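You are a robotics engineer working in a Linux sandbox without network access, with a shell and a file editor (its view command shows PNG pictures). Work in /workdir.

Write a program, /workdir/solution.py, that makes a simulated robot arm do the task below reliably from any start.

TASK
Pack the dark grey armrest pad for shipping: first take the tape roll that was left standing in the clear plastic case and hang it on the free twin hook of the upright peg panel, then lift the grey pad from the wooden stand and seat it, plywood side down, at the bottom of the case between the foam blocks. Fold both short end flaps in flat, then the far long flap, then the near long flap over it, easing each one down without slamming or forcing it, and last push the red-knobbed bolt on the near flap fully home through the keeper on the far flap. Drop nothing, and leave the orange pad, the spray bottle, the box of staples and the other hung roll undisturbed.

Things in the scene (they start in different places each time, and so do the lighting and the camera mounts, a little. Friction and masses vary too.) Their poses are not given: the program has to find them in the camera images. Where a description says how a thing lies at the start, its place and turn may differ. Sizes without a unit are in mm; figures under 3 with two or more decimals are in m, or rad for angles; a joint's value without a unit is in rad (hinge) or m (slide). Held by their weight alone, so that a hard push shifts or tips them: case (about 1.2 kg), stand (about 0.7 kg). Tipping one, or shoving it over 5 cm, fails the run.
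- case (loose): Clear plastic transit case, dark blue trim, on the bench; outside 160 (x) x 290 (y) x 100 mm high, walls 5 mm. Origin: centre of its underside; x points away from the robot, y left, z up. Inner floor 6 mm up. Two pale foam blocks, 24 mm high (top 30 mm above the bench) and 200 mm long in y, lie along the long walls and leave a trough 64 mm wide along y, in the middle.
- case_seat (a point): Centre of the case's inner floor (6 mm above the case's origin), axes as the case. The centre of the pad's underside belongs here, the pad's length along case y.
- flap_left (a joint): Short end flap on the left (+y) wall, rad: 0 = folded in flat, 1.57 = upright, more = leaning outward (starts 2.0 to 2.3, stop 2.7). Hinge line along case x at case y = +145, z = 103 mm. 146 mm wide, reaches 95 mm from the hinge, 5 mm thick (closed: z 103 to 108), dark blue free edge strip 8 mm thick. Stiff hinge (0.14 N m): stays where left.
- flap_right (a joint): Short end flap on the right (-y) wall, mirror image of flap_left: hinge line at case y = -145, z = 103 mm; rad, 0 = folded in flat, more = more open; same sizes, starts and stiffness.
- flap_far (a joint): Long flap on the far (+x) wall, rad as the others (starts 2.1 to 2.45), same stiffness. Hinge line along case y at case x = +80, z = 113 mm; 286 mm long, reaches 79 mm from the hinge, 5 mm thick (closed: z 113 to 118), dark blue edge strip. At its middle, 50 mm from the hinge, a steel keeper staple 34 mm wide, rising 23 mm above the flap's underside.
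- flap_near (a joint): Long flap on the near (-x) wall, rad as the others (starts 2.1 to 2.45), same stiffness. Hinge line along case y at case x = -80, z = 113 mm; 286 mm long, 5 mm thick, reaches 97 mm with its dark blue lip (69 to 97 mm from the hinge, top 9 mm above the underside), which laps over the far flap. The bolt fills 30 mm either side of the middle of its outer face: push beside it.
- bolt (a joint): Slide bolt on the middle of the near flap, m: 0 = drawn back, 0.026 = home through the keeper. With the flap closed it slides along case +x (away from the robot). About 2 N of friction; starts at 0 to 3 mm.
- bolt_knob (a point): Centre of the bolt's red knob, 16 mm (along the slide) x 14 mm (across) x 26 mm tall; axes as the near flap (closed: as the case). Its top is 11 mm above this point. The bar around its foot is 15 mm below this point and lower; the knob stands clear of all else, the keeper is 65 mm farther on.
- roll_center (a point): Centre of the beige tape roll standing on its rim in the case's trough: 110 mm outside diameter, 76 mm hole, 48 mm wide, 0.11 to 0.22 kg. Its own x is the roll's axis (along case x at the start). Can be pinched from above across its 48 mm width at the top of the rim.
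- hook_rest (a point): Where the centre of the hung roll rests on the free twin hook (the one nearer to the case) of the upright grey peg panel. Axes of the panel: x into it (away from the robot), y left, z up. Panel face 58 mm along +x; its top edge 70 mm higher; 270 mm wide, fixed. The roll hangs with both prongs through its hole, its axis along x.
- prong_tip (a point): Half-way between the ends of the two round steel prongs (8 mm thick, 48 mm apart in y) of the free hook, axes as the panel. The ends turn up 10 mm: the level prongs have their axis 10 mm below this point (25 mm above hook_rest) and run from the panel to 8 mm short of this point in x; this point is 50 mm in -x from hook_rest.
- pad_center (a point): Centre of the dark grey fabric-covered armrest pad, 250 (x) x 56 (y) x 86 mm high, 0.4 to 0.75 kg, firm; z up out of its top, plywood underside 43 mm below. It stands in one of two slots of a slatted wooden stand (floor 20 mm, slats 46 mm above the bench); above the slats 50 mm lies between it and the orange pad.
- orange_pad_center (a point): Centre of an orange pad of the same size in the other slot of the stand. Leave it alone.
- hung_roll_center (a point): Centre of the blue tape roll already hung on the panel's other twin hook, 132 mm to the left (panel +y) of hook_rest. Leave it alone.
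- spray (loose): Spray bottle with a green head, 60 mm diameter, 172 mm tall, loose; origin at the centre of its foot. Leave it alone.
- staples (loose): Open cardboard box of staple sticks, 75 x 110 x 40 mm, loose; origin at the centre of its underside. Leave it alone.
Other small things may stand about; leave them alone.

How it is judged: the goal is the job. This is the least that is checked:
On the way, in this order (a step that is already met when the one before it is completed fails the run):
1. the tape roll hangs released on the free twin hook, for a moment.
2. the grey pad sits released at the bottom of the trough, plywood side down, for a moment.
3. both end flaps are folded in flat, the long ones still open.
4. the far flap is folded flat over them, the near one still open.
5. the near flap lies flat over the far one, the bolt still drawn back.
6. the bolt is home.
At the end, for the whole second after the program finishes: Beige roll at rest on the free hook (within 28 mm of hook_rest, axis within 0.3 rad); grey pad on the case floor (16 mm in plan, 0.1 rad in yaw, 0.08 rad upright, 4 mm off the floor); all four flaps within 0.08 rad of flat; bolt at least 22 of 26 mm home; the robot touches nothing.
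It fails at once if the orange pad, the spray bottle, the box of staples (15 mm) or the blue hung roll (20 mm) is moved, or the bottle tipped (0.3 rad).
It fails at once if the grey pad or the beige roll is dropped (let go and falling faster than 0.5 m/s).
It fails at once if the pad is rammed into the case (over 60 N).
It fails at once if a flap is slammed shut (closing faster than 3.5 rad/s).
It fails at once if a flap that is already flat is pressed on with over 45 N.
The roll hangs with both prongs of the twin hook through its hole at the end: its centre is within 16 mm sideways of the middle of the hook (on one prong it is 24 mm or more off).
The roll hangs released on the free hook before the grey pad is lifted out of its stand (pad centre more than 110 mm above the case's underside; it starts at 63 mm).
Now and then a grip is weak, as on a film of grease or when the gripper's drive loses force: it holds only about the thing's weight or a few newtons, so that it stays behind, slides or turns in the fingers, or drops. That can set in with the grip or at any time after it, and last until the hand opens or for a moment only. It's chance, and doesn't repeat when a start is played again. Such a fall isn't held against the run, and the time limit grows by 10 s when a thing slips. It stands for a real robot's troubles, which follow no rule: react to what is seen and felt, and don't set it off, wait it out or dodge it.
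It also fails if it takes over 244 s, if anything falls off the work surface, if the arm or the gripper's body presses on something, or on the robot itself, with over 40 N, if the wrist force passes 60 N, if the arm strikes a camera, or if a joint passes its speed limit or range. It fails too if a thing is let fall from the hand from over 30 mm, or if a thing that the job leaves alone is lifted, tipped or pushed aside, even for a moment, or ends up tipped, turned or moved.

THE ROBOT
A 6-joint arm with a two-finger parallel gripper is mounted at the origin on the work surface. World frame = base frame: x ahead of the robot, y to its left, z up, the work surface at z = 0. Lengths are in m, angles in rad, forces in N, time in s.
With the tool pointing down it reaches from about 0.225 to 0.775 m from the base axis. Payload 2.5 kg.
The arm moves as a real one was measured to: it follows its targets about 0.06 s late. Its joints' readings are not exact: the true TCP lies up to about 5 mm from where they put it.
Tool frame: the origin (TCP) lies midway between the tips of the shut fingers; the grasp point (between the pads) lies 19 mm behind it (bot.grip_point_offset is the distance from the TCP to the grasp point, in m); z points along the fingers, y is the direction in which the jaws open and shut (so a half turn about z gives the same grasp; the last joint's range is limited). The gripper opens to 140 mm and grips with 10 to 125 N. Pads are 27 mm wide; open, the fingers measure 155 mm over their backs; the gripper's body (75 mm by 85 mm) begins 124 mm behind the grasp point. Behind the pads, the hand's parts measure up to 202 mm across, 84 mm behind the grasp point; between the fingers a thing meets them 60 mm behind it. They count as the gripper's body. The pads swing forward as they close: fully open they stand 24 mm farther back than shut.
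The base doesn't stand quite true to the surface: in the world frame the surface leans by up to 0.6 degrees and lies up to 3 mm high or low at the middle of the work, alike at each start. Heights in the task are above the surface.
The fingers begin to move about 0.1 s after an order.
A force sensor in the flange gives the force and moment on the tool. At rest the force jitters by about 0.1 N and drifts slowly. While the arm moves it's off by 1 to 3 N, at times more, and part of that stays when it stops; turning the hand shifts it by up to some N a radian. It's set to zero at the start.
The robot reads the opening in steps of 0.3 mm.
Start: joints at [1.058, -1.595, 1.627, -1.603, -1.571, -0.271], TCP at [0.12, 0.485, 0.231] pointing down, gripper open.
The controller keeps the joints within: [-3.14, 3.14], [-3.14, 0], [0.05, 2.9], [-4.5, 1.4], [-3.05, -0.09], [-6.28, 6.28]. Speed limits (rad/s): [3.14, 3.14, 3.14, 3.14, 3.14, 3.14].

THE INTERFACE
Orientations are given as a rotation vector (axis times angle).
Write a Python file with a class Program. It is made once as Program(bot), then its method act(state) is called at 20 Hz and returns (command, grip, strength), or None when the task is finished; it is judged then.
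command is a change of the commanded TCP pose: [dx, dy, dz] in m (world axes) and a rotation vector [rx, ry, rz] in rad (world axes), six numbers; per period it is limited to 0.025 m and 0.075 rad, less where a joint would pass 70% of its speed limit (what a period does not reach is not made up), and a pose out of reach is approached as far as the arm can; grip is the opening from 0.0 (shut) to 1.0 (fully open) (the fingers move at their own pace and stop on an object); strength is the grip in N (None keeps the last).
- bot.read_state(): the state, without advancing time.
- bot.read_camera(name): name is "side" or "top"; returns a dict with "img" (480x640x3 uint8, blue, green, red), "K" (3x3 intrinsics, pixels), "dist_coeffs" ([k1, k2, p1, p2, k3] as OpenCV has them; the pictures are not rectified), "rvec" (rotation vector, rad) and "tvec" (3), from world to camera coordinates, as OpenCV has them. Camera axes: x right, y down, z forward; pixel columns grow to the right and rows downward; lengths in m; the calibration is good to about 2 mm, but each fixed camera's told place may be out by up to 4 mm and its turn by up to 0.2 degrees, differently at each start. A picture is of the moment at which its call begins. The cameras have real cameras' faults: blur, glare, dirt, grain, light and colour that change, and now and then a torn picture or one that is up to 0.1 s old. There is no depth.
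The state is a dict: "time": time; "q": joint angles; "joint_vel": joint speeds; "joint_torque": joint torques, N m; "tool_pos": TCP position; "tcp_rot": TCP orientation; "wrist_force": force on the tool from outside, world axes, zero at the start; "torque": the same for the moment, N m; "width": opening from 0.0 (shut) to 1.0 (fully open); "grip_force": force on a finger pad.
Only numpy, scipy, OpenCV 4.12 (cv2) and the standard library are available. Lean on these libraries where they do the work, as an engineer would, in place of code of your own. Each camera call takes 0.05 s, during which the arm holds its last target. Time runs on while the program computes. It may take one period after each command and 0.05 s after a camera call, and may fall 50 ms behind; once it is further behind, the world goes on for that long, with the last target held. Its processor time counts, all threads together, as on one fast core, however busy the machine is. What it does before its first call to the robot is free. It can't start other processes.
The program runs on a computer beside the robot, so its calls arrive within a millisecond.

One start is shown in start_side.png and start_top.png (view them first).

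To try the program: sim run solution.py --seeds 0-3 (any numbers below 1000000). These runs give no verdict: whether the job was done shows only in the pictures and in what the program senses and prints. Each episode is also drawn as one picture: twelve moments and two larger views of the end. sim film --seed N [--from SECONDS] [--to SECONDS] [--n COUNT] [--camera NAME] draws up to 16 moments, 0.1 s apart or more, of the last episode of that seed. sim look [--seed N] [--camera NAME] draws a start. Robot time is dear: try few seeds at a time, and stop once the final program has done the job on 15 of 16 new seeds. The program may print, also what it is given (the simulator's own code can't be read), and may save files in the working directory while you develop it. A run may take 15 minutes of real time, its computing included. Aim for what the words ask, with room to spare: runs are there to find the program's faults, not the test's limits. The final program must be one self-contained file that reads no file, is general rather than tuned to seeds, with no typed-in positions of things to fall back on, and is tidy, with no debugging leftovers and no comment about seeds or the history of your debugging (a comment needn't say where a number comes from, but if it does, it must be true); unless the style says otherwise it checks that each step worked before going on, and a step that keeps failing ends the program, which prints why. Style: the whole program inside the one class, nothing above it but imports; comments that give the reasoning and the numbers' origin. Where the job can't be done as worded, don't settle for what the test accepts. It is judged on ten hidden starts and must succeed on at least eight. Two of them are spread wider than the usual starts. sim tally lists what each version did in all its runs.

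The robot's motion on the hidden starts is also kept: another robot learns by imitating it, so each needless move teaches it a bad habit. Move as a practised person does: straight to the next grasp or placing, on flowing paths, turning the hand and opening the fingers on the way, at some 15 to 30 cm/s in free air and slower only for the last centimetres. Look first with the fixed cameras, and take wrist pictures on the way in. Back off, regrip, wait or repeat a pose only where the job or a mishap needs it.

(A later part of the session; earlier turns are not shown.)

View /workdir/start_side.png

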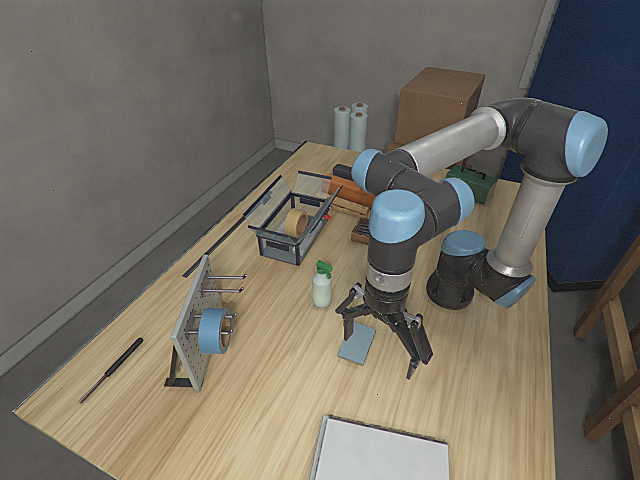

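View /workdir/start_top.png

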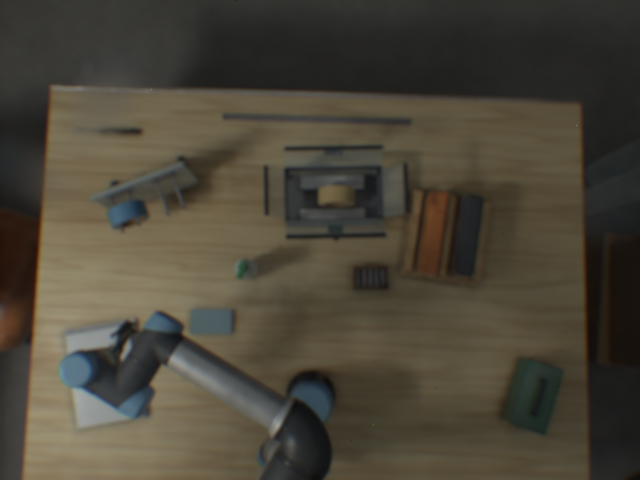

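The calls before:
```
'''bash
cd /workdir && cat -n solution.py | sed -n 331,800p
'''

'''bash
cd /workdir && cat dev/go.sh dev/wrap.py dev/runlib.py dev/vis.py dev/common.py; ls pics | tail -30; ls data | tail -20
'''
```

```text
   331	        self.roll = self.find_roll_in_case(top, self.case_top)
   332	        self.pad = self.find_pad(top)
   333	        self.first_top, self.first_side = top, side
   334	
   335	    @property
   336	    def case(self):
   337	        return self.case_top - self.error
   338	
   339	    @property
   340	    def panel(self):
   341	        return np.r_[(self.panel_top - self.error)[:3], self.panel_side[3:]]
   342	
   343	    def sight_wrist(self):
   344	        top = self.look("top")
   345	        cap = self.within(self.measured(), 0, 0, 0.383)
   346	        turn = self.lines((2 * np.pi, 0, 16))
   347	        rim = 0.038 * np.c_[np.cos(turn), np.sin(turn), 0 * turn]
   348	
   349	        def score(p):
   350	            (out, inside), length = top.across(top.colour, self.place(p, rim), (1.0, -1.0))
   351	            return (length * np.tanh((inside - out)[..., 1] / 0.3)).sum(-1)
   352	        seen = self.sweep(score, cap + self.error, (0, 0.012, 0.003), (1, 0.012, 0.003))
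   353	        seen = self.climb(score, seen, [0.002, 0.002, 0, 0, 0, 0], 36, 6)
   354	        if score(seen[None])[0] < 25 or np.linalg.norm(seen - cap - self.error) > 0.014:
   355	            return self.error
   356	        return self.error + 0.8 * (seen - cap - self.error)
   357	
   358	    def sight_carried(self, carry, shape, measure, frame, frame_side, swing):
   359	        side = self.look("side")
   360	        hand = self.chain(frame_side, self.inverse(frame), self.measured())
   361	
   362	        def pose_of(shifts):
   363	            rot = Rotation.from_euler("ZYX", hand[3:]) * Rotation.from_euler("ZYX", carry[3:] + shifts[:, 3:])
   364	            return np.c_[self.place(hand, carry[:3] + shifts[:, :3]), rot.as_euler("ZYX")]
   365	
   366	        def score(shifts):
   367	            poses = pose_of(shifts)
   368	            doubt = (shifts[:, 0] / 0.002) ** 2 + (shifts[:, 1] / 0.003) ** 2 + np.maximum(shifts[:, 2] / 0.0025, -2.8) ** 2
   369	            return measure(side, self.place(poses, self.outline(side, poses.mean(axis=0), shape))) - 0.5 * doubt
   370	        shift = self.sweep(score, np.array([0, 0, -0.015, 0, 0, 0.0]), (0, 0.003, 0.003), (2, 0.024, 0.003), (5, swing, 0.07))
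   371	        shift = self.sweep(score, shift, (0, 0.004, 0.002), (1, 0.012, 0.002), (2, 0.004, 0.004))
   372	        shift = self.climb(score, shift, [0.001, 0.0015, 0.0015, 0, 0, swing / 20], 48, 6)
   373	        return shift
   374	
   375	    # ---------------------------------------------------------------- motion
   376	    def turn_of(self, pose):
   377	        return Rotation.from_euler("ZYX", pose[3:6]) * self.down
   378	
   379	    def measured(self):
   380	        angles = (Rotation.from_rotvec(self.state["tcp_rot"]) * self.down.inv()).as_euler("ZYX")
   381	        return np.r_[self.state["tool_pos"], angles]
   382	
   383	    def tick(self, pose=None):
   384	        pose = self.target if pose is None else np.array(pose)
   385	        turn = (self.turn_of(pose) * self.turn_of(self.target).inv()).as_rotvec()
   386	        command = np.r_[pose[:3] - self.target[:3], turn]
   387	        self.target = pose
   388	        yield command, self.opening / self.STROKE, self.strength
   389	
   390	    def hold(self, seconds):
   391	        for _ in range(round(seconds / self.PERIOD)):
   392	            yield from self.tick()
   393	
   394	    def force(self):
   395	        return np.array(self.state["wrist_force"])
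   396	
   397	    def width(self):
   398	        return self.state["width"] * self.STROKE
   399	
   400	    def schedule(self, stops):
   401	        poses = np.array([self.target] + [s[0] for s in stops])
   402	        scale = np.array([1, 1, 1, 0.22, 0.22, 0.22])
   403	        legs = np.linalg.norm(np.diff(poses, axis=0) * scale, axis=1) + 1e-9
   404	        path, caps, index, used = [poses[:1]], [[stops[0][1]]], [[0]], 0.0
   405	        for k, (_, speed, blend) in enumerate(stops):
   406	            last = k == len(stops) - 1
   407	            cut = 0 if last else min(blend, legs[k] - used, legs[k + 1] * (1 if k == len(stops) - 2 else 0.5))
   408	            enter = poses[k + 1] + (poses[k] - poses[k + 1]) * cut / legs[k]
   409	            n = int((legs[k] - used - cut) / 0.001) + 1
   410	            parts = [(np.linspace(path[-1][-1], enter, n + 1)[1:], speed)]
   411	            if cut > 0:
   412	                leave = poses[k + 1] + (poses[k + 2] - poses[k + 1]) * cut / legs[k + 1]
   413	                t = np.linspace(0, 1, int(cut / 0.0005) + 3)[1:, None]
   414	                parts.append(((1 - t) ** 2 * enter + 2 * t * (1 - t) * poses[k + 1] + t ** 2 * leave, max(speed, stops[k + 1][1])))
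   415	            for pts, cap in parts:
   416	                path.append(pts), caps.append([cap] * len(pts)), index.append([k] * len(pts))
   417	            used = cut
   418	        path, caps, index = np.concatenate(path), np.concatenate(caps), np.concatenate(index)
   419	        keep = np.r_[True, np.linalg.norm(np.diff(path, axis=0), axis=1) > 1e-6]
   420	        path, caps, index = path[keep], caps[keep], index[keep]
   421	        if len(path) < 3:
   422	            return poses[-1:], [len(stops) - 1]
   423	        steps = np.diff(path, axis=0) * scale
   424	        ds = np.linalg.norm(steps, axis=1)
   425	        bend = np.linalg.norm(np.diff(steps / ds[:, None], axis=0), axis=1) / ((ds[1:] + ds[:-1]) / 2)
   426	        v2 = np.r_[0, np.minimum(caps[1:-1] ** 2, self.ACCEL / (bend + 1e-9)), 0]
   427	        gain = 2 * self.ACCEL * np.r_[0, np.cumsum(ds)]
   428	        v2 = np.minimum(np.minimum.accumulate(v2 - gain) + gain, np.minimum.accumulate((v2 + gain)[::-1])[::-1] - gain)
   429	        v = np.sqrt(np.maximum(v2, 0))
   430	        times = np.r_[0, np.cumsum(2 * ds / (v[1:] + v[:-1]))]
   431	        ticks = np.linspace(0, times[-1], int(np.ceil(times[-1] / self.PERIOD)) + 1)[1:]
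   432	        return np.transpose([np.interp(ticks, times, col) for col in path.T]), index[np.searchsorted(times, ticks).clip(max=len(index) - 1)]
   433	
   434	    def move(self, *stops, until=None):
   435	        for pose, leg in zip(*self.schedule(stops)):
   436	            if self.holding and self.width() < self.holding - 0.009:
   437	                step = pose - self.target
   438	                for share in (0.75, 0.5, 0.25):
   439	                    yield from self.tick(self.target + share * step)
   440	                raise self.Mishap("it slipped out of the fingers")
   441	            struck = np.linalg.norm(self.force()) > 35
   442	            if (until and until(leg)) or struck:
   443	                yield from self.tick(np.r_[self.state["tool_pos"], self.target[3:]])
   444	                if struck and not until:
   445	                    raise self.Failure("the hand ran into something")
   446	                return True
   447	            yield from self.tick(pose)
   448	        return False
   449	
   450	    def side_force(self):
   451	        tx, ty, _ = self.state["torque"]
   452	        return np.array([-ty, tx, 0]) / 0.24
   453	
   454	    def feel(self, up=np.inf, aside=np.inf, from_leg=0):
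   455	        recent = []
   456	
   457	        def touched(leg):
   458	            now = np.r_[self.side_force()[:2], self.force()[2], self.force()[:2], self.state["torque"][2]]
   459	            if len(recent) > 2 and leg >= from_leg:
   460	                self.felt = now - np.median(recent[-8:], axis=0)
   461	                if self.felt[2] > up or np.hypot(*self.felt[:2]) > aside:
   462	                    return True
   463	            recent.append(now)
   464	            return False
   465	        return touched
   466	
   467	    @staticmethod
   468	    def raised(pose, z):
   469	        return np.r_[pose[:2], z, pose[3:]]
   470	
   471	    @staticmethod
   472	    def axes(pose):
   473	        return Rotation.from_euler("ZYX", pose[3:6]).as_matrix().T
   474	
   475	    def pinch(self, size):
   476	        jaw = self.axes(self.target)[0]
   477	        rest, limit, goal = self.side_force(), 0.35, self.target[:3] @ jaw
   478	        for _ in range(60):
   479	            self.opening = max(self.opening - 0.0035, 0)
   480	            push, gap = (self.side_force() - rest) @ jaw, self.width() - size
   481	            if abs(push) > limit and gap > 0.002:
   482	                goal, limit = self.state["tool_pos"] @ jaw + np.sign(push) * (gap + 0.001) / 2, 1.5
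   483	            step = np.clip(goal - self.target[:3] @ jaw, -0.002, 0.002)
   484	            if gap < 0.001 and abs(step) < 1e-6:
   485	                break
   486	            yield from self.tick(self.target + np.r_[step * jaw, 0, 0, 0])
   487	        self.opening = 0
   488	        yield from self.hold(0.1)
   489	        if abs(self.width() - size) > 0.006:
   490	            raise self.Mishap("the fingers did not close on it")
   491	        self.holding = size
   492	
   493	    def release(self, opening):
   494	        self.holding, self.opening = None, opening
   495	        for _ in range(20):
   496	            yield from self.tick()
   497	            if self.width() > opening - 0.008:
   498	                break
   499	
   500	    def opens(self, opening, watch=None):
   501	        def step(leg):
   502	            if leg > 0:
   503	                self.opening = opening
   504	            return watch and watch(leg)
   505	        return step
   506	
   507	    # ---------------------------------------------------------------- the job
   508	    def run(self):
   509	        self.target = self.measured()
   510	        self.survey()
   511	        yield from self.insist("hanging the roll", self.hang_roll, self.refind_roll)
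   512	        yield from self.insist("seating the pad", self.pack_pad, self.refind_pad)
   513	        for name in ("right", "left", "far", "near"):
   514	            yield from self.insist(f"folding the {name} flap", lambda: self.fold(name))
   515	        yield from self.insist("pushing the bolt home", self.shoot_bolt)
   516	        print("Packed.")
   517	
   518	    def insist(self, what, step, refind=None):
   519	        for _ in range(4):
   520	            try:
   521	                return (yield from step())
   522	            except self.Mishap as why:
   523	                print(f"{what}: {why}")
   524	            yield from self.stand_back()
   525	            top, side = self.look("top", 3), self.look("side", 2)
   526	            self.refind_case(top, side)
   527	            if refind and refind(top, side):
   528	                return
   529	        raise self.Failure(f"{what} keeps failing")
   530	
   531	    def stand_back(self):
   532	        yield from self.release(max(self.width(), 0.07))
   533	        lookout = np.array([0.26, 0.05, 0.30, 0, 0, 0])
   534	        yield from self.move((self.within(self.target, 0, 0, max(0.28 - self.target[2], 0.03)), 0.2, 0.04), (lookout, self.FAST, 0))
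   535	        yield from self.hold(0.1)
   536	
   537	    def refind_case(self, top, side):
   538	        def score(view):
   539	            return lambda p: self.case_score(view, p)
   540	        moved = self.sweep(score(top), self.case_top, (0, 0.02, 0.004), (1, 0.02, 0.004), (3, 0.09, 0.03))
   541	        moved = self.climb(score(top), moved, [0.002, 0.002, 0, 0.01, 0, 0]) - self.case_top
   542	        if np.linalg.norm(moved * (1, 1, 0, 0.1, 0, 0)) > 0.003:
   543	            self.case_top, self.case_side = self.case_top + moved, self.case_side + moved
   544	        for name, angle in self.angles.items():
   545	            if angle:
   546	                self.angles[name] = self.flap_angle(top, self.case_top, name, 1.65, 2.72)
   547	
   548	    def refind_roll(self, top, side):
   549	        raise self.Failure("todo")
   550	
   551	    def refind_pad(self, top, side):
   552	        raise self.Failure("todo")
   553	
   554	    def roll_hangs(self, side):
   555	        rest = self.within(self.panel_side, 0, 0, self.HOOK_HEIGHT)
   556	        edges = self.outline(side, rest, self.roll_shape)
   557	        x, y = np.mgrid[-0.024:0.025:0.002, -0.008:0.009:0.002].reshape(2, -1)
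   558	        edges = self.place(rest, edges + np.c_[x, y, 0 * x][:, None])
   559	        return (side.step(edges) - self.first_side.step(edges)).max() > 22
   560	
   561	    def plan_threading(self):
   562	        h = self.HOOK_HEIGHT
   563	        bottle = self.local(self.panel_top, self.bottle) - (0, 0, h)
   564	        bottle = bottle[ConvexHull(bottle[:, :2]).vertices]
   565	        bottle = np.concatenate([bottle - (0, 0, d) for d in (0, 0.012)])
   566	        prongs = np.array([(x, y, z) for y in (-0.024, 0.024)
   567	                           for x, z in [(-0.05, 0.035)] + [(x, 0.025) for x in np.arange(-0.042, 0.03, 0.01)]])
   568	        knots = np.array([-0.092, -0.07, -0.048, -0.026, -0.003])
   569	        xs = np.linspace(knots[0], knots[-1], 17)
   570	        spread = np.array([np.interp(xs, knots, row) for row in np.eye(5)])
   571	
   572	        def gap(paths, pts):
   573	            z, pitch = (paths[:, :5] @ spread)[..., None], (paths[:, 5:] @ spread)[..., None]
   574	            dx, dz = pts[:, 0] - xs[:, None], pts[:, 2] - z
   575	            along = abs(dx * np.cos(pitch) - dz * np.sin(pitch)) - 0.024
   576	            radial = abs(np.hypot(pts[:, 1], dx * np.sin(pitch) + dz * np.cos(pitch)) - 0.0465) - 0.0085
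   577	            outside = np.hypot(np.maximum(along, 0), np.maximum(radial, 0))
   578	            return (outside + np.minimum(np.maximum(along, radial), 0)).min(axis=-1)
   579	
   580	        def score(paths):
   581	            risk = np.exp(-(gap(paths, prongs) - 0.004) / 0.003) + np.exp(-(gap(paths, bottle) - 0.002) / 0.003)
   582	            pitch = paths[:, 5:]
   583	            effort = 0.3 * (np.diff(pitch, 2) ** 2).sum(1) + 100 * (np.diff(paths[:, :5], 2) ** 2).sum(1) + 0.1 * (pitch ** 2).sum(1)
   584	            return -np.log(risk.mean(axis=1)) - effort - 50 * (np.maximum(pitch - 0.55, 0) ** 2).sum(1)
   585	
   586	        path = np.r_[0.032, 0.032, 0.031, 0.03, 0.026, np.zeros(5)]
   587	        if gap(path[None], bottle).min() < 0.012:
   588	            tipped = np.r_[0.085, 0.06, 0.04, 0.03, 0.026, 0.5, 0.5, 0.35, 0.15, 0]
   589	            path = self.climb(score, tipped, [0.006] * 4 + [0.003] + [0.1] * 4 + [0], 90, 14)
   590	        return [np.array([x, 0, h + z, 0, pitch, 0]) for x, z, pitch in zip(knots, path[:5], path[5:])]
   591	
   592	    def hang_roll(self):
   593	        thread = self.plan_threading()
   594	        grip = self.roll - self.error + (0, 0, self.ROLL_DROP, 0, 0, 0)
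   595	        self.opening = 0.078
   596	        yield from self.reach_down(grip, [(self.raised(self.target * 0.7 + grip * 0.3, 0.27), self.FAST, 0.1)], 0.078, 0.03)
   597	        yield from self.pinch(0.048)
   598	        self.error = self.sight_wrist()
   599	        carry = self.chain(self.inverse(self.target), self.roll - self.error)
   600	        self.error[:3] += 0.6 * carry[0] * self.axes(self.target)[0]
   601	        carry[0] = 0
   602	        hung, aside = np.array([-0.003, 0, self.HOOK_HEIGHT, 0, 0, 0]), np.zeros(6)
   603	
   604	        def tool(pose):
   605	            return self.chain(self.panel, pose + aside, self.inverse(carry))
   606	        before = tool(thread[0])
   607	        yield from self.move((self.raised(self.target, 0.31), self.FAST, 0.09),
   608	                             (self.raised(before, max(0.31, before[2] + 0.04)), self.FAST, 0.06), (before, 0.15, 0))
   609	        for _ in range(4):
   610	            yield from self.hold(0.05)
   611	            carry += self.sight_carried(carry, self.roll_shape, self.View.step, self.panel, self.panel_side, 0)
   612	            stops = [(tool(thread[0] * 0.7 + thread[1] * 0.3), 0.08, 0.01)] + [(tool(p), 0.08, 0.012) for p in thread[1:]]
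   613	            stops += [(tool(hung + (0, 0, 0.007, 0, 0, 0)), 0.05, 0), (tool(hung - (0, 0, 0.008, 0, 0, 0)), 0.02, 0)]
   614	            snag, landing = self.feel(aside=4.0), self.feel(up=2.5, from_leg=len(thread))
   615	            touched = yield from self.move(*stops, until=lambda leg: snag(leg) or landing(leg))
   616	            roll = self.chain(self.inverse(self.panel), self.measured(), carry)
   617	            arrived = roll[0] > hung[0] - 0.004
   618	            if arrived and (touched and abs(roll[2] - hung[2]) < 0.008 or self.roll_hangs(self.look("side"))):
   619	                yield from self.release(0.068)
   620	                return
   621	            print("hanging the roll: it met the hook in the wrong place")
   622	            if touched:
   623	                aside[1] += 0.003 * np.sign(self.felt[:3] @ self.axes(self.panel)[1] + self.felt[5] / 0.03)
   624	            yield from self.move(*[(tool(p), 0.08, 0.012) for p in thread[::-1] if p[0] < roll[0] + 0.003 or p is thread[0]])
   625	        raise self.Failure("the roll will not go on the hook")
   626	
   627	    def reach_down(self, grip, lead, opening, depth):
   628	        stops = lead + [(self.raised(grip, 0.245), self.FAST, 0.085), (self.within(grip, 0, 0, depth), 0.22, 0), (grip, 0.07, 0)]
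   629	        if (yield from self.move(*stops, until=self.opens(opening, self.feel(up=8.0, from_leg=len(lead) + 1)))):
   630	            raise self.Mishap("a finger came down on something")
   631	
   632	    def pack_pad(self):
   633	        grip = self.pad - self.error + (0, 0, self.PAD_DROP, 0, 0, 0)
   634	        lead = [(self.raised(self.target, 0.29), 0.2, 0.04)]
   635	        edge = self.flap_point("right", self.angles["right"], 0.095, 0.008, np.linspace(-0.073, 0.073, 15))
   636	        if np.any(np.all(abs(self.local(grip, self.place(self.case, edge))[:, :2]) < (0.09, 0.05), axis=1)):
   637	            yield from self.fold("right", 1.68, lead)
   638	            lead = [(self.raised(self.target + (0, -0.01, 0, 0, 0, 0), 0.23), 0.15, 0.02)]
   639	        yield from self.reach_down(grip, lead, 0.086, 0.048)
   640	        yield from self.pinch(0.056)
   641	        carry = self.chain(self.inverse(self.target), self.pad - self.sight_wrist())
   642	        carry[0] = 0
   643	
   644	        def tool(z, x=0.0):
   645	            return self.chain(self.within(self.case, x, 0, 0.049 + z), self.inverse(carry))
   646	        yield from self.move((self.raised(self.target, 0.28), self.FAST, 0.07), (self.raised(tool(0), 0.28), self.FAST, 0.04), (tool(0.14), 0.2, 0))
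   647	        yield from self.hold(0.05)
   648	        slip = self.sight_carried(carry, self.pad_shape, self.View.darker, self.case, self.case_side, 0.49)
   649	        if slip[2] < -0.006 or abs(slip[5]) > 0.08:
   650	            print("seating the pad: it has moved in the fingers")
   651	            carry[1:] += slip[1:]
   652	        stops, offsets, x = [(tool(0.115), 0.15, 0.02), (tool(0.031), 0.15, 0)], None, 0.0
   653	        for _ in range(7):
   654	            touched = yield from self.move(*stops, (tool(0.019, x), 0.03, 0), (tool(0.006, x), 0.06, 0), (tool(-0.012, x), 0.018, 0), until=self.feel(up=4.0))
   655	            height = self.measured()[2] - tool(0)[2]
   656	            if touched and height < 0.011:
   657	                break
   658	            if not touched or height > 0.045:
   659	                raise self.Failure("the pad does not meet the case where it should")
   660	            print("seating the pad: it stands on the foam")
   661	            if offsets is None:
   662	                across = self.axes(self.case)[0][:2]
   663	                way = np.sign((0.29 * self.felt[3:5] - 0.24 * self.felt[:2]) @ across)
   664	                offsets = iter(way * np.array([0.004, -0.004, 0.008, -0.008, 0.012, -0.012, 0]))
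   665	            x = next(offsets)
   666	            if (yield from self.move((self.within(self.target, 0, 0, 0.004), 0.03, 0), (tool(height + 0.004, x), 0.03, 0), until=self.feel(aside=4.0, from_leg=1))):
   667	                yield from self.move((tool(height + 0.004), 0.03, 0), (tool(height - 0.01), 0.018, 0), until=self.feel(up=4.0, from_leg=1))
   668	                break
   669	            stops = []
   670	        else:
   671	            raise self.Failure("the pad will not go between the foam blocks")
   672	        yield from self.release(0.076)
   673	
   674	    def roomiest(self, name, tip_of):
   675	        h = self.HOOK_HEIGHT
   676	        frame = self.lines(((0.058, -0.069, 0.13), (0.058, -0.069, h + 0.07), 8), ((0.071, -0.069, 0.13), (0.071, -0.069, h + 0.07), 8),
   677	                           ((0.064, -0.069, h + 0.07), (0.064, 0.03, h + 0.07), 8), ((-0.05, -0.028, h + 0.035), (0.058, -0.028, h + 0.03), 8))
   678	        roll = np.concatenate([self.roll_shape * (k, 1, 1) + (-0.003, 0, h) for k in (1, 0.3)])
   679	        things = self.local(self.case_top, np.r_[self.place(self.panel_top, np.r_[frame, roll]), self.bottle])
   680	
   681	        def room(side):
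   682	            d = things - tip_of(side)
   683	            half = np.c_[np.interp(d[:, 2], (0, 0.06, 0.08, 0.125), (0.008, 0.016, 0.034, 0.064)), np.interp(d[:, 2], (0.055, 0.065), (0.0135, 0.02))]
   684	            return np.linalg.norm(np.maximum(np.c_[abs(d[:, :2]) - half, -d[:, 2]], 0), axis=1).min()
   685	        sides = (0.058, -0.058) if self.FLAPS[name][0][0] else (0, -0.03, 0.03, -0.055, 0.055)
   686	        side = max(sides, key=lambda s: min(room(s), 0.012))
   687	        return side, room(side)
   688	
   689	    def fold(self, name, end=0.0, lead=None):
   690	        (ox, oy), _, height, _, reach, thick, _ = self.FLAPS[name]
   691	        out, finger, start = np.array([ox, oy, 0.0]), 0.0135 if oy else 0.007, self.angles[name]
   692	
   693	        def tool(p):
   694	            p = self.place(self.case, p)
   695	            return np.r_[p, self.case[3], -np.clip((np.hypot(p[0], p[1]) - 0.75) * 2.2, 0, 0.3), 0]
   696	
   697	        def contact(angle, side):
   698	            if angle > np.pi / 2:
   699	                lap = 0.015 + 0.022 * (angle - np.pi / 2)
   700	                return self.flap_point(name, angle, reach, thick, side) + out * finger - (0, 0, lap)
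   701	            lap = 0.026 - 0.007 * angle
   702	            return self.flap_point(name, angle, reach - lap, 0.009 if name == "near" else 0.005, side) + out * finger
   703	
   704	        side, room = self.roomiest(name, lambda s: contact(start, s) + out * 0.018)
   705	        outside = contact(start, side) + out * (0.018 if room > 0.006 else 0.011)
   706	        over = np.r_[outside[:2], height + reach * np.sin(start) + 0.028]
   707	        stops = (lead or [(self.raised(self.target, max(self.target[2], 0.17)), 0.22, 0.04)]) + [
   708	            (tool(over - out * 0.07), self.FAST, 0.04), (tool(over), self.FAST, 0.022), (tool(outside - (0, 0, 0.004)), 0.15, 0.008)]
   709	        arc = len(stops)
   710	        stops += [(tool(contact(a, side)), 0.1, 0.01) for a in np.linspace(start, max(end, 0.09), 16)]
   711	        if not end:
   712	            stops += [(tool(contact(0, side) - (0, 0, 0.008)), 0.015, 0)]
   713	        landing = self.feel(up=4.0, from_leg=arc + 15)
   714	
   715	        def watch(leg):
   716	            shove = np.linalg.norm(self.side_force())
   717	            return landing(leg) or (arc - 2 <= leg and shove > (3 if leg < arc else 12))
   718	        touched = yield from self.move(*stops, until=self.opens(0, watch))
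   719	        miss = self.local(self.case, self.measured()[:3]) - contact(end, side)
   720	        if (touched if end else not touched or not -0.0065 < miss[2] < 0.005):
   721	            raise self.Mishap("the finger did not find the flap where it should")
   722	        self.angles[name] = end
   723	
   724	    def shoot_bolt(self):
   725	        def at(x, y, z):
   726	            return self.within(self.case, x, y, z)
   727	        ahead, rest, sliding = self.axes(self.case)[0], [], []
   728	
   729	        def home(leg):
   730	            push = -self.side_force() @ ahead
   731	            if leg < 3:
   732	                rest[:] = [push]
   733	            elif push - rest[0] > 0.8:
   734	                sliding.append((self.local(self.case, self.state["tool_pos"])[0], push))
   735	            return len(sliding) > 3 and push > np.median([p for _, p in sliding]) + 1.8
   736	        yield from self.move((at(-0.03, 0.058, 0.145), 0.15, 0.015), (at(-0.068, 0.04, 0.138), 0.15, 0.015), (at(-0.068, 0, 0.138), 0.15, 0.012),
   737	                             (at(-0.056, 0, 0.138), 0.04, 0), (at(-0.031, 0, 0.138), 0.035, 0), (at(-0.012, 0, 0.138), 0.02, 0), until=home)
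   738	        yield from self.move((self.within(self.target, -0.012, 0, 0.004), 0.1, 0.008), (self.within(self.target, -0.02, 0, 0.08), 0.2, 0))
   739	        self.travel = sliding[-1][0] - sliding[0][0] if sliding else 0
   740	        if self.travel < 0.019:
   741	            raise self.Failure("bolt")
```

```text
#!/bin/bash
cd /workdir; rm -rf dev/claim; mkdir dev/claim; rm -f dev/inject.json; [ -n "$2" ] && echo "$2" > dev/inject.json
cat solution.py dev/wrap.py > trial.py; sim run trial.py --seeds $1 | grep -v '^  printed' | sed 's/(forces smoothed.*limit)//'

import pickle, os, time, json, inspect
Base = Program
class Program(Base):
    PICS = os.path.exists('/workdir/dev/PICS')
    INJ = json.load(open('/workdir/dev/inject.json')) if os.path.exists('/workdir/dev/inject.json') else None
    def __init__(s, bot):
        s.log=[]; s.pics=[]; s.notes=[]; s.id=time.strftime('%H%M%S')+'_%03d'%(time.time_ns()//1000%1000); s.tag='look'; s.held=None; s.inj=None; s.scenes=[]
        class B:
            def read_camera(b,n):
                c=bot.read_camera(n); s.pics.append((s.state['time'],s.tag,n,c,s.state)); return c
        super().__init__(B())
        np.set_printoptions(precision=1,suppress=True,linewidth=200)
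        if s.INJ:
            k=0
            while True:
                try: os.mkdir('/workdir/dev/claim/%d'%k); break
                except FileExistsError: k+=1
            s.inj=s.INJ[k%len(s.INJ)]; print('INJECT',s.inj)
    def note(s,*a):
        print('%.1f'%s.state['time'],*a); s.notes.append((s.state['time'],a))
    def scene(s):
        d={k:np.array(getattr(s,k)) for k in('case_top','case_side','panel_top','panel_side','pad','roll','bottle','error')}; d['angles']=dict(s.angles); s.scenes.append(d)
    def survey(s):
        super().survey(); s.scene(); f=lambda p:'(%.3f %.3f %.2f)'%(p[0],p[1],p[3])
        s.note(s.id,'case',f(s.case),'panel',f(s.panel),'pad',f(s.pad),'ang',['%.2f'%a for a in s.angles.values()]); s.tag='later'
    def sight_wrist(s):
        e=super().sight_wrist(); s.note('cap',s.error[:2]*1000,'->',e[:2]*1000); return e
    def sight_carried(s,c,*a):
        r=super().sight_carried(c,*a); s.note('carry',c[:3]*1000,'seen',r[[0,1,2,5]]*1000)
        if s.inj and s.inj.get('bias') and s.holding==s.inj['size'] and not s.inj.get('done'):
            s.inj['done']=1; s.error=s.error+np.r_[s.inj['bias'],0,0,0]
        return r
    def plan_threading(s):
        r=super().plan_threading()
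        if r[0][4]: s.note('tipped',np.array(r)[:,[2,4]].T*1000)
        return r
    def pinch(s,size):
        a=s.target.copy(); yield from super().pinch(size); s.note('pinch shift %.1f'%(s.local(a,s.target[:3])[0]*1000)); s.held=s.state['time']
    def release(s,o):
        if s.holding==.048: s.note('release roll',s.local(s.panel,s.measured()[:3])*1000,getattr(s,'felt',np.zeros(3))[:3])
        if s.holding==.056: s.note('release pad',s.local(s.case,s.measured()[:3])*1000,getattr(s,'felt',np.zeros(3))[:3])
        yield from super().release(o)
    def fold(s,name,*a):
        k=len(s.log)
        try: yield from super().fold(name,*a)
        finally: s.note('flap',name,s.local(s.case,s.measured()[:3])*1000,'shove %.1f'%max([np.hypot(*x[0]['torque'][:2])/.24 for x in s.log[k+8:-2]] or [0]))
    def shoot_bolt(s):
        k=len(s.log)
        try: yield from super().shoot_bolt()
        finally:
            P=[(s.local(s.case,x[0]['tool_pos'])[0]*1000,x[0]['torque'][1]/.24) for x in s.log[k+8:]];P=[p for p in P if p[1]>1.5] or [(0,0)]
            s.note('bolt from %.1f to %.1f'%(P[0][0],max(P)[0]),'force %.1f max %.1f'%(np.median([p[1] for p in P]),max(p[1] for p in P)))
    def refind_case(s,top,side):
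        s.scene(); a=s.case_top.copy(); super().refind_case(top,side); s.note('case moved',(s.case_top-a)[[0,1,3]]*1000,['%.2f'%a for a in s.angles.values()])
    def act(s,state):
        try: r=super().act(state)
        except Exception:
            import traceback; traceback.print_exc(file=__import__('sys').stdout); r=None
        j=s.inj
        if r and j and 'at' in j and s.holding==j['size'] and s.held and 't0' not in j and state['time']>s.held+j['at']: j['t0']=state['time']; s.note('inject at',state['tool_pos']*1000)
        if r and j and 't0' in j and state['time']<j['t0']+j.get('dur',.4)-.01: r=(r[0],(j['size']+j.get('gap',.002))/.14,r[2])
        s.log.append((state,s.target.copy(),s.opening))
        if r is None:
            s.tag='final'; s.bot.read_camera('side'); s.bot.read_camera('top'); s.scene()
            pickle.dump(dict(log=s.log,pics=s.pics,notes=s.notes,scenes=s.scenes),open('/workdir/data/run_%s.pkl'%s.id,'wb'))
        return r
from vis import *
import sys;sys.path.insert(0,'/workdir')
from scipy.spatial.transform import Rotation
np.set_printoptions(suppress=True,linewidth=220,precision=3)
def run(k=-1):
    fs=sorted(glob.glob('/workdir/data/run_*'),key=__import__('os').path.getmtime)
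    f=fs[k] if isinstance(k,int) else [x for x in fs if k in x][0]
    return pickle.load(open(f,'rb'))
def table(r,t0,t1,every=1):
    for s,tg,op in r['log'][::every]:
        if t0<=s['time']<=t1: print('%.2f'%s['time'],(s['tool_pos']*1000).round(1),((tg[:3]-s['tool_pos'])*1000).round(1),'w %.1f/%.0f gf %.0f'%(s['width']*140,op*1000,s['grip_force']),s['wrist_force'].round(1),s['torque'].round(2))
def crops(r,out='/tmp/a.png',f=3,n=4,sel=None,h=80):
    L=[]
    for t,tag,name,c,s in r['pics']:
        if tag=='look' and t<.1 or (sel and not sel(tag,name)): continue
        u=proj(c,s['tool_pos'])[0].astype(int);im=cv2.copyMakeBorder(c['img'],h,h,h,h,0)[u[1]:u[1]+2*h,u[0]:u[0]+2*h]
        im=cv2.resize(np.clip(im*(130/np.median(im)),0,255).astype(np.uint8),None,fx=f,fy=f,interpolation=cv2.INTER_CUBIC)
        p=(proj(c,s['tool_pos'])[0]-u+h+.5)*f-.5;cv2.circle(im,tuple(p.round().astype(int).tolist()),2,(0,0,255),-1)
        cv2.putText(im,'%s %.1f'%(tag,t),(5,18),0,.6,(0,255,255),2);L.append(im)
    cv2.imwrite(out,grid(L,n))
from common import *
from scipy.optimize import minimize
import time
cv2.setNumThreads(1)
class View:
    def __init__(s, shots):
        c=shots[0]; s.c=c
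        img=np.mean([k['img'] for k in shots],0,dtype=np.float32)
        if c['dist_coeffs'].any(): img=cv2.undistort(img,c['K'],c['dist_coeffs'])
        s.raw=img
        R=cv2.Rodrigues(c['rvec'])[0]
        s.P=c['K']@np.c_[R,c['tvec']]; s.eye=-R.T@c['tvec']
        g=np.stack(np.meshgrid(np.linspace(.25,.75,20),np.linspace(-.5,.5,40),[0.]),-1).reshape(1,-1,3)
        wood=np.median(s.sample(img,s.project(g))[0],0)
        s.img=cv2.GaussianBlur(img/wood,(0,0),0.7)
        l=np.log(s.img+.05)
        s.light=l.mean(2); s.blue=l[...,0]-l[...,2]; s.red=l[...,2]-l[...,1]
    def project(s,X):
        h=X@s.P[:,:3].T+s.P[:,3]; return h[...,:2]/h[...,2:]
    @staticmethod
    def sample(img,uv):
        n=uv.size//2; m=np.zeros((n//1024+1,1024,2),np.float32); m.reshape(-1,2)[:n]=uv.reshape(-1,2)
        return cv2.remap(img,m,None,cv2.INTER_LINEAR,borderMode=cv2.BORDER_REPLICATE).reshape(m.size//2,-1)[:n].reshape(uv.shape[:-1]+img.shape[2:])
    def plan(s,img,z,box,step=.004):
        xs=np.arange(box[0],box[1],step);ys=np.arange(box[2],box[3],step)
        g=np.stack(np.meshgrid(xs,ys,[z],indexing='ij'),-1)[:,:,0]
        return s.sample(img,s.project(g)),xs,ys
def locate(v,img,z,box,rects,half,yaws,step=.004):
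    m,xs,ys=v.plan(img,z,box,step)
    n=int(half/step); k=np.arange(-n,n+1)*step; X,Y=np.meshgrid(k,k,indexing='ij')
    best=(-9,)
    for a in yaws:
        u=X*np.cos(a)+Y*np.sin(a); w=-X*np.sin(a)+Y*np.cos(a)
        T=np.zeros_like(X,np.float32)
        for cx,cy,sx,sy,val in rects:
            r=np.clip((sx/2-abs(u-cx))/step+.5,0,1)*np.clip((sy/2-abs(w-cy))/step+.5,0,1)
            T+=(val*r/r.sum()).astype(np.float32)
        r=cv2.filter2D(m,-1,T,borderType=cv2.BORDER_REPLICATE)
        _,mx,_,(j,i)=cv2.minMaxLoc(r)
        if mx>best[0]: best=(mx,xs[i],ys[j],a)
    return best
def frame(p,X):
    c,s=np.cos(p[2]),np.sin(p[2]); return np.asarray(X,float)@np.array([[c,s,0],[-s,c,0],[0,0,1]])+[p[0],p[1],0]
from scipy.spatial import ConvexHull
MIX=np.array([[.33,1.3,-.7],[.33,0,1.4],[.33,-1.3,-.7]],np.float32)
def feat(v):
    if not hasattr(v,'f'): v.f=v.img@MIX
    return v.f
def split(a,b,n):
    p=np.linspace(a,b,n+1); return np.stack([p[:-1],p[1:]],1)
T5=np.linspace(.1,.9,5)[:,None]
def across(v,img,segs,offs):
    uv=v.project(segs); a=uv[...,0,:]; d=uv[...,1,:]-a
    L=np.linalg.norm(d,axis=-1)+1e-9; n=d[...,::-1]*[1,-1]/L[...,None]
    pts=a[...,None,:]+T5*d[...,None,:]
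    pts=pts[None]+np.reshape(offs,(-1,)+(1,)*pts.ndim)*n[None,...,None,:]
    val=v.sample(img,pts)
    return val.mean(pts.ndim-2),L
def step(v,segs):
    (a,b),L=across(v,feat(v),segs,[-1.,1.])
    return (L*np.sqrt(np.linalg.norm(a-b,axis=-1)+.02)).sum(-1)
def dark(v,segs,gap=3.):
    (a,m,b),L=across(v,v.img,segs,[-gap,0,gap])
    a,m,b=(k[...,1:].mean(-1) for k in (a,m,b))
    r=np.clip(2*(a-m)*(b-m)/(np.abs(a-m)+np.abs(b-m)+1e-6),0,None)*(a>m)
    return (L*np.sqrt(r+.02)).sum(-1)
def ridge(v,segs,gap=2.5):
    (a,m,b),L=across(v,feat(v),segs,[-gap,0,gap])
    return (L*np.sqrt(np.sqrt(np.clip(((a-m)*(b-m)).sum(-1),0,None))+.02)).sum(-1)
def outline(v,world,local,seglen=8):
    uv=v.project(world); idx=ConvexHull(uv).vertices; out=[]
    for i,j in zip(idx,np.roll(idx,-1)):
        out.append(split(local[i],local[j],int(np.ceil(np.linalg.norm(uv[i]-uv[j])/seglen))))
    return np.concatenate(out)
rng=np.random.default_rng(0)
def climb(score,p0,spread,n=60,it=9):
    p=np.array(p0,float); s=np.array(spread,float)
    for _ in range(it):
        c=p+s*rng.standard_normal((n,len(p))); c[0]=p
        sc=score(c); e=c[np.argsort(-sc)[:n//6]]
        s=.7*np.sqrt(((e-p)**2).mean(0))+.15*s; p=e.mean(0)
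    return p,score(p[None])[0]
def place(p,X):
    p=np.asarray(p); X=np.asarray(X,float); sh=p.shape[:-1]+(1,)*(X.ndim-1)
    x,y,z,a=(p[...,i].reshape(sh) for i in range(4)); c,s=np.cos(a),np.sin(a)
    return np.stack([x+c*X[...,0]-s*X[...,1],y+s*X[...,0]+c*X[...,1],z+X[...,2]],-1)
FL=dict(left=((0,1),.145,.103,.073,.090,.004),right=((0,-1),.145,.103,.073,.090,.004),far=((1,0),.08,.113,.143,.074,.004),near=((-1,0),.08,.113,.143,.083,.007))
def strip(name,ang,n=6):
    o,h,z,half,u,w=FL[name]; o=np.array([*o,0.]); t=np.array([-o[1],o[0],0]); ang=np.asarray(ang)[...,None,None,None]
    return split(-half*t,half*t,n)+o*(h-u*np.cos(ang)+w*np.sin(ang))+np.array([0,0,1.])*(z+u*np.sin(ang)+w*np.cos(ang))
def draw(v,items,box,f=5):
    x,y,w,h=box; im=v.raw[y:y+h,x:x+w]; im=np.clip(im*140/np.median(im),0,255).astype(np.uint8)
    im=cv2.resize(im,None,fx=f,fy=f,interpolation=cv2.INTER_CUBIC)
    for segs,col in items:
        for a,b in (v.project(segs).reshape(-1,2,2)-[x,y]+.5)*f-.5:
            cv2.line(im,tuple((a*16).astype(int).tolist()),tuple((b*16).astype(int).tolist()),col,1,cv2.LINE_AA,4)
    return im
def coarse(v):
    box=(.15,.95,-.8,.85)
    case=locate(v,np.clip(v.blue,-.1,.5),.10,box,[(0,0,.16,.29,1.3),(0,0,.048,.09,-.4),(0,.175,.146,.06,.2),(0,-.175,.146,.06,.2),(.11,0,.05,.286,.2),(-.11,0,.05,.286,.2)]+[(a*.11,b*.175,.06,.06,-.15) for a in(-1,1) for b in (-1,1)],.25,np.arange(-.5,.51,.05),.005)
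    pan=locate(v,v.blue,.19,(.25,.95,-.8,.85),[(0,.132,.048,.11,1),(0,.132,.13,.17,-1),(.06,.066,.02,.27,.5),(.09,.066,.02,.27,-.5)],.25,np.arange(-.5,.9,.05),.005)
    pad=max([locate(v,v.blue,.09,box,[(0,0,.25,.056,1),(0,s*.106,.25,.056,-1)],.2,np.arange(-.9,.6,.05),.005)+(s,) for s in (-1,1)])
    return case,pan,pad
def boxl(sx,sy,z,cx=0,cy=0):
    c=np.array([[sx,sy,z],[sx,-sy,z],[-sx,-sy,z],[-sx,sy,z]])+[cx,cy,0];return np.stack([c,np.roll(c,1,0)],1)
STEP=.008
XS=np.arange(.10,1.0,STEP);YS=np.arange(-.8,.8,STEP)
GX,GY=np.meshgrid(XS,YS,indexing='ij')
REACH=(np.hypot(GX,GY)<.80)&(GX>.3)&(abs(GY)<.66)
def planv(v,img,z): return v.sample(cv2.blur(img,(3,3)),v.project(np.dstack([GX,GY,0*GX+z])))
def match(m,rects,a):
    n=int(max(np.hypot(abs(r[0])+r[2]/2,abs(r[1])+r[3]/2) for r in rects)/STEP)+1
    X,Y=np.mgrid[-n:n+1,-n:n+1]*STEP
    u=X*np.cos(a)+Y*np.sin(a); w=-X*np.sin(a)+Y*np.cos(a); T=0
    for cx,cy,sx,sy,val in rects:
        r=np.clip((sx/2-abs(u-cx))/STEP+.5,0,1)*np.clip((sy/2-abs(w-cy))/STEP+.5,0,1)
        T=T+val*r/r.sum()
    return cv2.filter2D(m,-1,T.astype(np.float32),borderType=cv2.BORDER_REPLICATE)
def best(fn,yaws):
    sc=np.array([np.where(REACH,fn(a),-9) for a in yaws]); k,i,j=np.unravel_index(sc.argmax(),sc.shape)
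    return np.array([XS[i],YS[j],0,yaws[k]]),sc.max()
def coarse(top,side):
    m=np.clip(planv(top,top.blue,.1),-.05,.5)
    case=best(lambda a:match(m,[(0,0,.16,.29,1.3),(0,0,.048,.09,-.4),(0,.175,.146,.06,.2),(0,-.175,.146,.06,.2),(.11,0,.05,.286,.2),(-.11,0,.05,.286,.2)]+[(i*.11,j*.175,.06,.06,-.2) for i in(-1,1) for j in (-1,1)],a),np.arange(-.48,.5,.06))
    m=planv(top,top.blue,.09)
    o=lambda a:match(m,[(0,0,.25,.056,1),(0,0,.30,.11,-1)],a)
    def pad(a):
        r=o(a); d=np.array([-np.sin(a),np.cos(a)])*.106/STEP
        return np.minimum(r,np.maximum(*[-shift(r,s*d,order=1) for s in(-1,1)]))
    pad=best(pad,np.arange(-1,.7,.07))
    m=np.minimum(*[match(planv(v,v.blue-v.red,.175),[(0,0,.056,.08,1),(0,0,.15,.2,-1)],.3) for v in (top,side)])
    roll=best(lambda a:m,[.3])
    return case,roll,pad
from scipy.ndimage import shift
def ring(n=20):
    a=np.arange(n)*2*np.pi/n
    return np.concatenate([np.c_[0*a+x,.055*np.cos(a),.055*np.sin(a)] for x in(-.024,.024)])
G=dict(H=.165,th=.012,py=.066)
def panel_score(v,p,G=G):
    H=G['H'];x0=.058;x1=x0+G['th'];y0=G['py']-.135;y1=G['py']+.135;t=H+.07
    E=np.concatenate([split(np.array(a),np.array(b),n) for a,b,n in [((x0,y0,t),(x0,y1,t),6),((x1,y0,t),(x1,y1,t),6),((x0,y0,0),(x0,y0,t),3)]+
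      ([((x0,y1,0),(x0,y1,t),4),((x1,y1,0),(x1,y1,t),4)] if v.eye[1]>.5 else [((x0,y1,0),(x0,y1,t),3)][:0])])
    pr=np.concatenate([split(np.array([-.042,y,H+.025]),np.array([.05,y,H+.025]),3) for y in(-.024,.024)])
    loc=ring()+[G.get('rx',0),.132,H]
    ol=outline(v,place(p.mean(0),loc),loc)
    if p.shape[0]==1: panel_score.last=np.concatenate([E,pr,ol])
    return step(v,place(p,np.concatenate([E,ol])))+2*ridge(v,place(p,pr))
CG=dict(rx=.078,rz=.103,ry=.143,ez=.097,px=.077,py=.142)
def case_parts(v,CG=CG):
    S=lambda a,b,n:split(np.array(a,float),np.array(b,float),n)
    rx,rz,ry,ez,px,py=(CG[k] for k in('rx','rz','ry','ez','px','py'))
    if v.eye[1]>.5:
        D=[S((rx,-.14,rz),(rx,.12,rz),6),S((-.07,-ry,ez),(.07,-ry,ez),3),S((px,-py,.02),(px,-py,.09),2),S((px,py,0),(px,py,.09),2),S((-px,py,0),(-px,py,.09),2)]
        E=[S((-.08,.145,0),(.08,.145,0),4),S((-.08,-.145,0),(-.08,.145,0),6)]
    else:
        D=[S((rx,-.14,rz),(rx,.14,rz),6),S((-.07,-ry,ez),(.07,-ry,ez),3),S((-.07,ry,ez),(.07,ry,ez),3)]
        E=[S((x,-.1,z),(x,.1,z),4) for x,z in((-.032,.03),)]+[S((x0,y,.03),(x1,y,.03),1) for x0,x1 in((.032,.07),(-.032,-.06)) for y in(-.1,.1)]
        E+=[S((x*.08,y*.143,.113),(x*.125,y*.143,.17),1) for x in(-1,1) for y in (-1,1)]
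    return np.concatenate(D),np.concatenate(E)
ANG=np.arange(1.85,2.66,.02)
def case_score(v,p,ang,CG=CG):
    D,E=case_parts(v,CG)
    names=list(FL) if v.eye[1]<.5 else ['left','right','far']
    st=np.concatenate([strip(n,ang[n]) for n in names],-3)
    if p.shape[0]==1: case_score.last=np.concatenate([D,E,st.reshape(-1,2,3)])
    return dark(v,place(p,D))+step(v,place(p,E))
def place2(p,X):
    x,y,z,a=(p[:,i,None,None] for i in range(4)); c,s=np.cos(a),np.sin(a)
    return np.stack([x+c*X[...,0]-s*X[...,1],y+s*X[...,0]+c*X[...,1],z+X[...,2]],-1)
def case_full(v,q,CG=CG):
    D,E=case_parts(v,CG)
    names=list(FL) if v.eye[1]<.5 else ['left','right','far']
    st=np.concatenate([strip(n,q[:,4+k]) for k,n in enumerate(names)],1)
    if len(q)==1: case_full.last=np.concatenate([D,E,st[0]])
    return dark(v,place(q[:,:4],D))+step(v,place(q[:,:4],E))+dark(v,place2(q,st))
def angles(v,p):
    return [ANG[np.argmax(dark(v,place(p,strip(n,ANG))))] for n in FL]

def grid_search(score,p,**ax):
    idx=[int(k[1:]) for k in ax]; G=np.stack(np.meshgrid(*ax.values()),-1).reshape(-1,len(idx))
    c=np.tile(p,(len(G),1)); c[:,idx]+=G
    return c[np.argmax(score(c))]
def sp(h,s): return np.arange(-h,h+s/2,s)
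AN2=np.arange(1.92,2.52,.04)
STR=np.stack([strip(n,AN2,3) for n in FL])
def case_free(v,p):
    D,E=case_parts(v)
    return dark(v,place(p,D))+step(v,place(p,E))+dark(v,place(p,STR)).max(-1).sum(-1)
def case_rigid(v,p):
    D,E=case_parts(v)
    return dark(v,place(p,D))+step(v,place(p,E))
def fit_case(top,side,c):
    c=grid_search(lambda p:case_free(top,p),c,a3=sp(.15,.015))
    c=grid_search(lambda p:case_rigid(top,p),c,a0=sp(.024,.003),a1=sp(.024,.004))
    c=grid_search(lambda p:case_free(top,p),c,a3=sp(.06,.01))
    q=np.r_[c,angles(top,c)]
    q,_=climb(lambda q:case_full(top,q),q,[.002,.002,0,.006,.02,.02,.02,.02])
    qs=grid_search(lambda q:case_full(side,q),q,a0=sp(.018,.003),a1=sp(.02,.004))
    qs,_=climb(lambda q:case_full(side,q),qs,[.002,.003,0,.005,.02,.02,.02,0])
    return q,qs
def rbox(r=.012,n=4):
    a=np.linspace(0,np.pi/2,n); o=[]
    for sx in(-1,1):
        for sy in(-1,1):
            o+=[(sx*.125,sy*.028,-.043)]+[(sx*.125,sy*(.028-r+r*np.cos(t)),.043-r+r*np.sin(t)) for t in a]
    return np.array(o)
def body(v,p,loc,seglen=8):
    ol=outline(v,place(p[0],loc),loc,seglen); body.last=ol
    return step(v,place(p,ol))
import pickle,glob,cv2,numpy as np
def load(i): return pickle.load(open(sorted(glob.glob('/workdir/data/cap_%03d_*'%i))[0],'rb'))
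def proj(c,P):
    return cv2.projectPoints(np.asarray(P,float).reshape(-1,3),c['rvec'],c['tvec'],c['K'],c['dist_coeffs'])[0].reshape(-1,2)
def ray(c,uv):
    R=cv2.Rodrigues(c['rvec'])[0]; o=-R.T@c['tvec']
    n=cv2.undistortPoints(np.array(uv,float).reshape(-1,1,2),c['K'],c['dist_coeffs']).reshape(-1,2)
    d=np.c_[n,np.ones(len(n))]@R
    return o,d
def onz(c,uv,z):
    o,d=ray(c,uv); return o+d*((z-o[2])/d[:,2])[:,None]
def tri(c1,u1,c2,u2):
    A=np.zeros((3,3));b=np.zeros(3);L=[]
    for c,u in((c1,u1),(c2,u2)):
        o,d=ray(c,u);d=d[0]/np.linalg.norm(d[0]);M=np.eye(3)-np.outer(d,d);A+=M;b+=M@o;L.append((M,o))
    p=np.linalg.solve(A,b);return p,np.linalg.norm(L[0][0]@(p-L[0][1]))*2
def grid(ims,n):
    while len(ims)%n: ims.append(np.zeros_like(ims[0]))
    return np.vstack([np.hstack(ims[i:i+n]) for i in range(0,len(ims),n)])
film_25_2.png
film_27_2.png
film_27_3.png
film_28_3.png
film_34_17.png
film_34_18.png
film_34_19.png
film_34_20.png
film_34_21.png
film_34_22.png
film_42_24.png
film_42_25.png
film_42_26.png
film_42_27.png
film_42_28.png
film_42_29.png
film_42_30.png
film_42_31.png
look_1.png
look_2.png
look_3.png
look_4.png
part_0_2.png
cap_022_46387.pkl
cap_023_44189.pkl
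run_082021_785.pkl
run_082439_360.pkl
run_082439_460.pkl
run_082625_599.pkl
run_083323_800.pkl
run_083323_840.pkl
run_083323_927.pkl
run_083324_424.pkl
run_083524_985.pkl
run_083533_575.pkl
run_084331_002.pkl
run_084331_424.pkl
run_084331_750.pkl
run_084331_790.pkl
run_084426_004.pkl
run_084427_001.pkl
run_084430_731.pkl
run_084431_000.pkl
```

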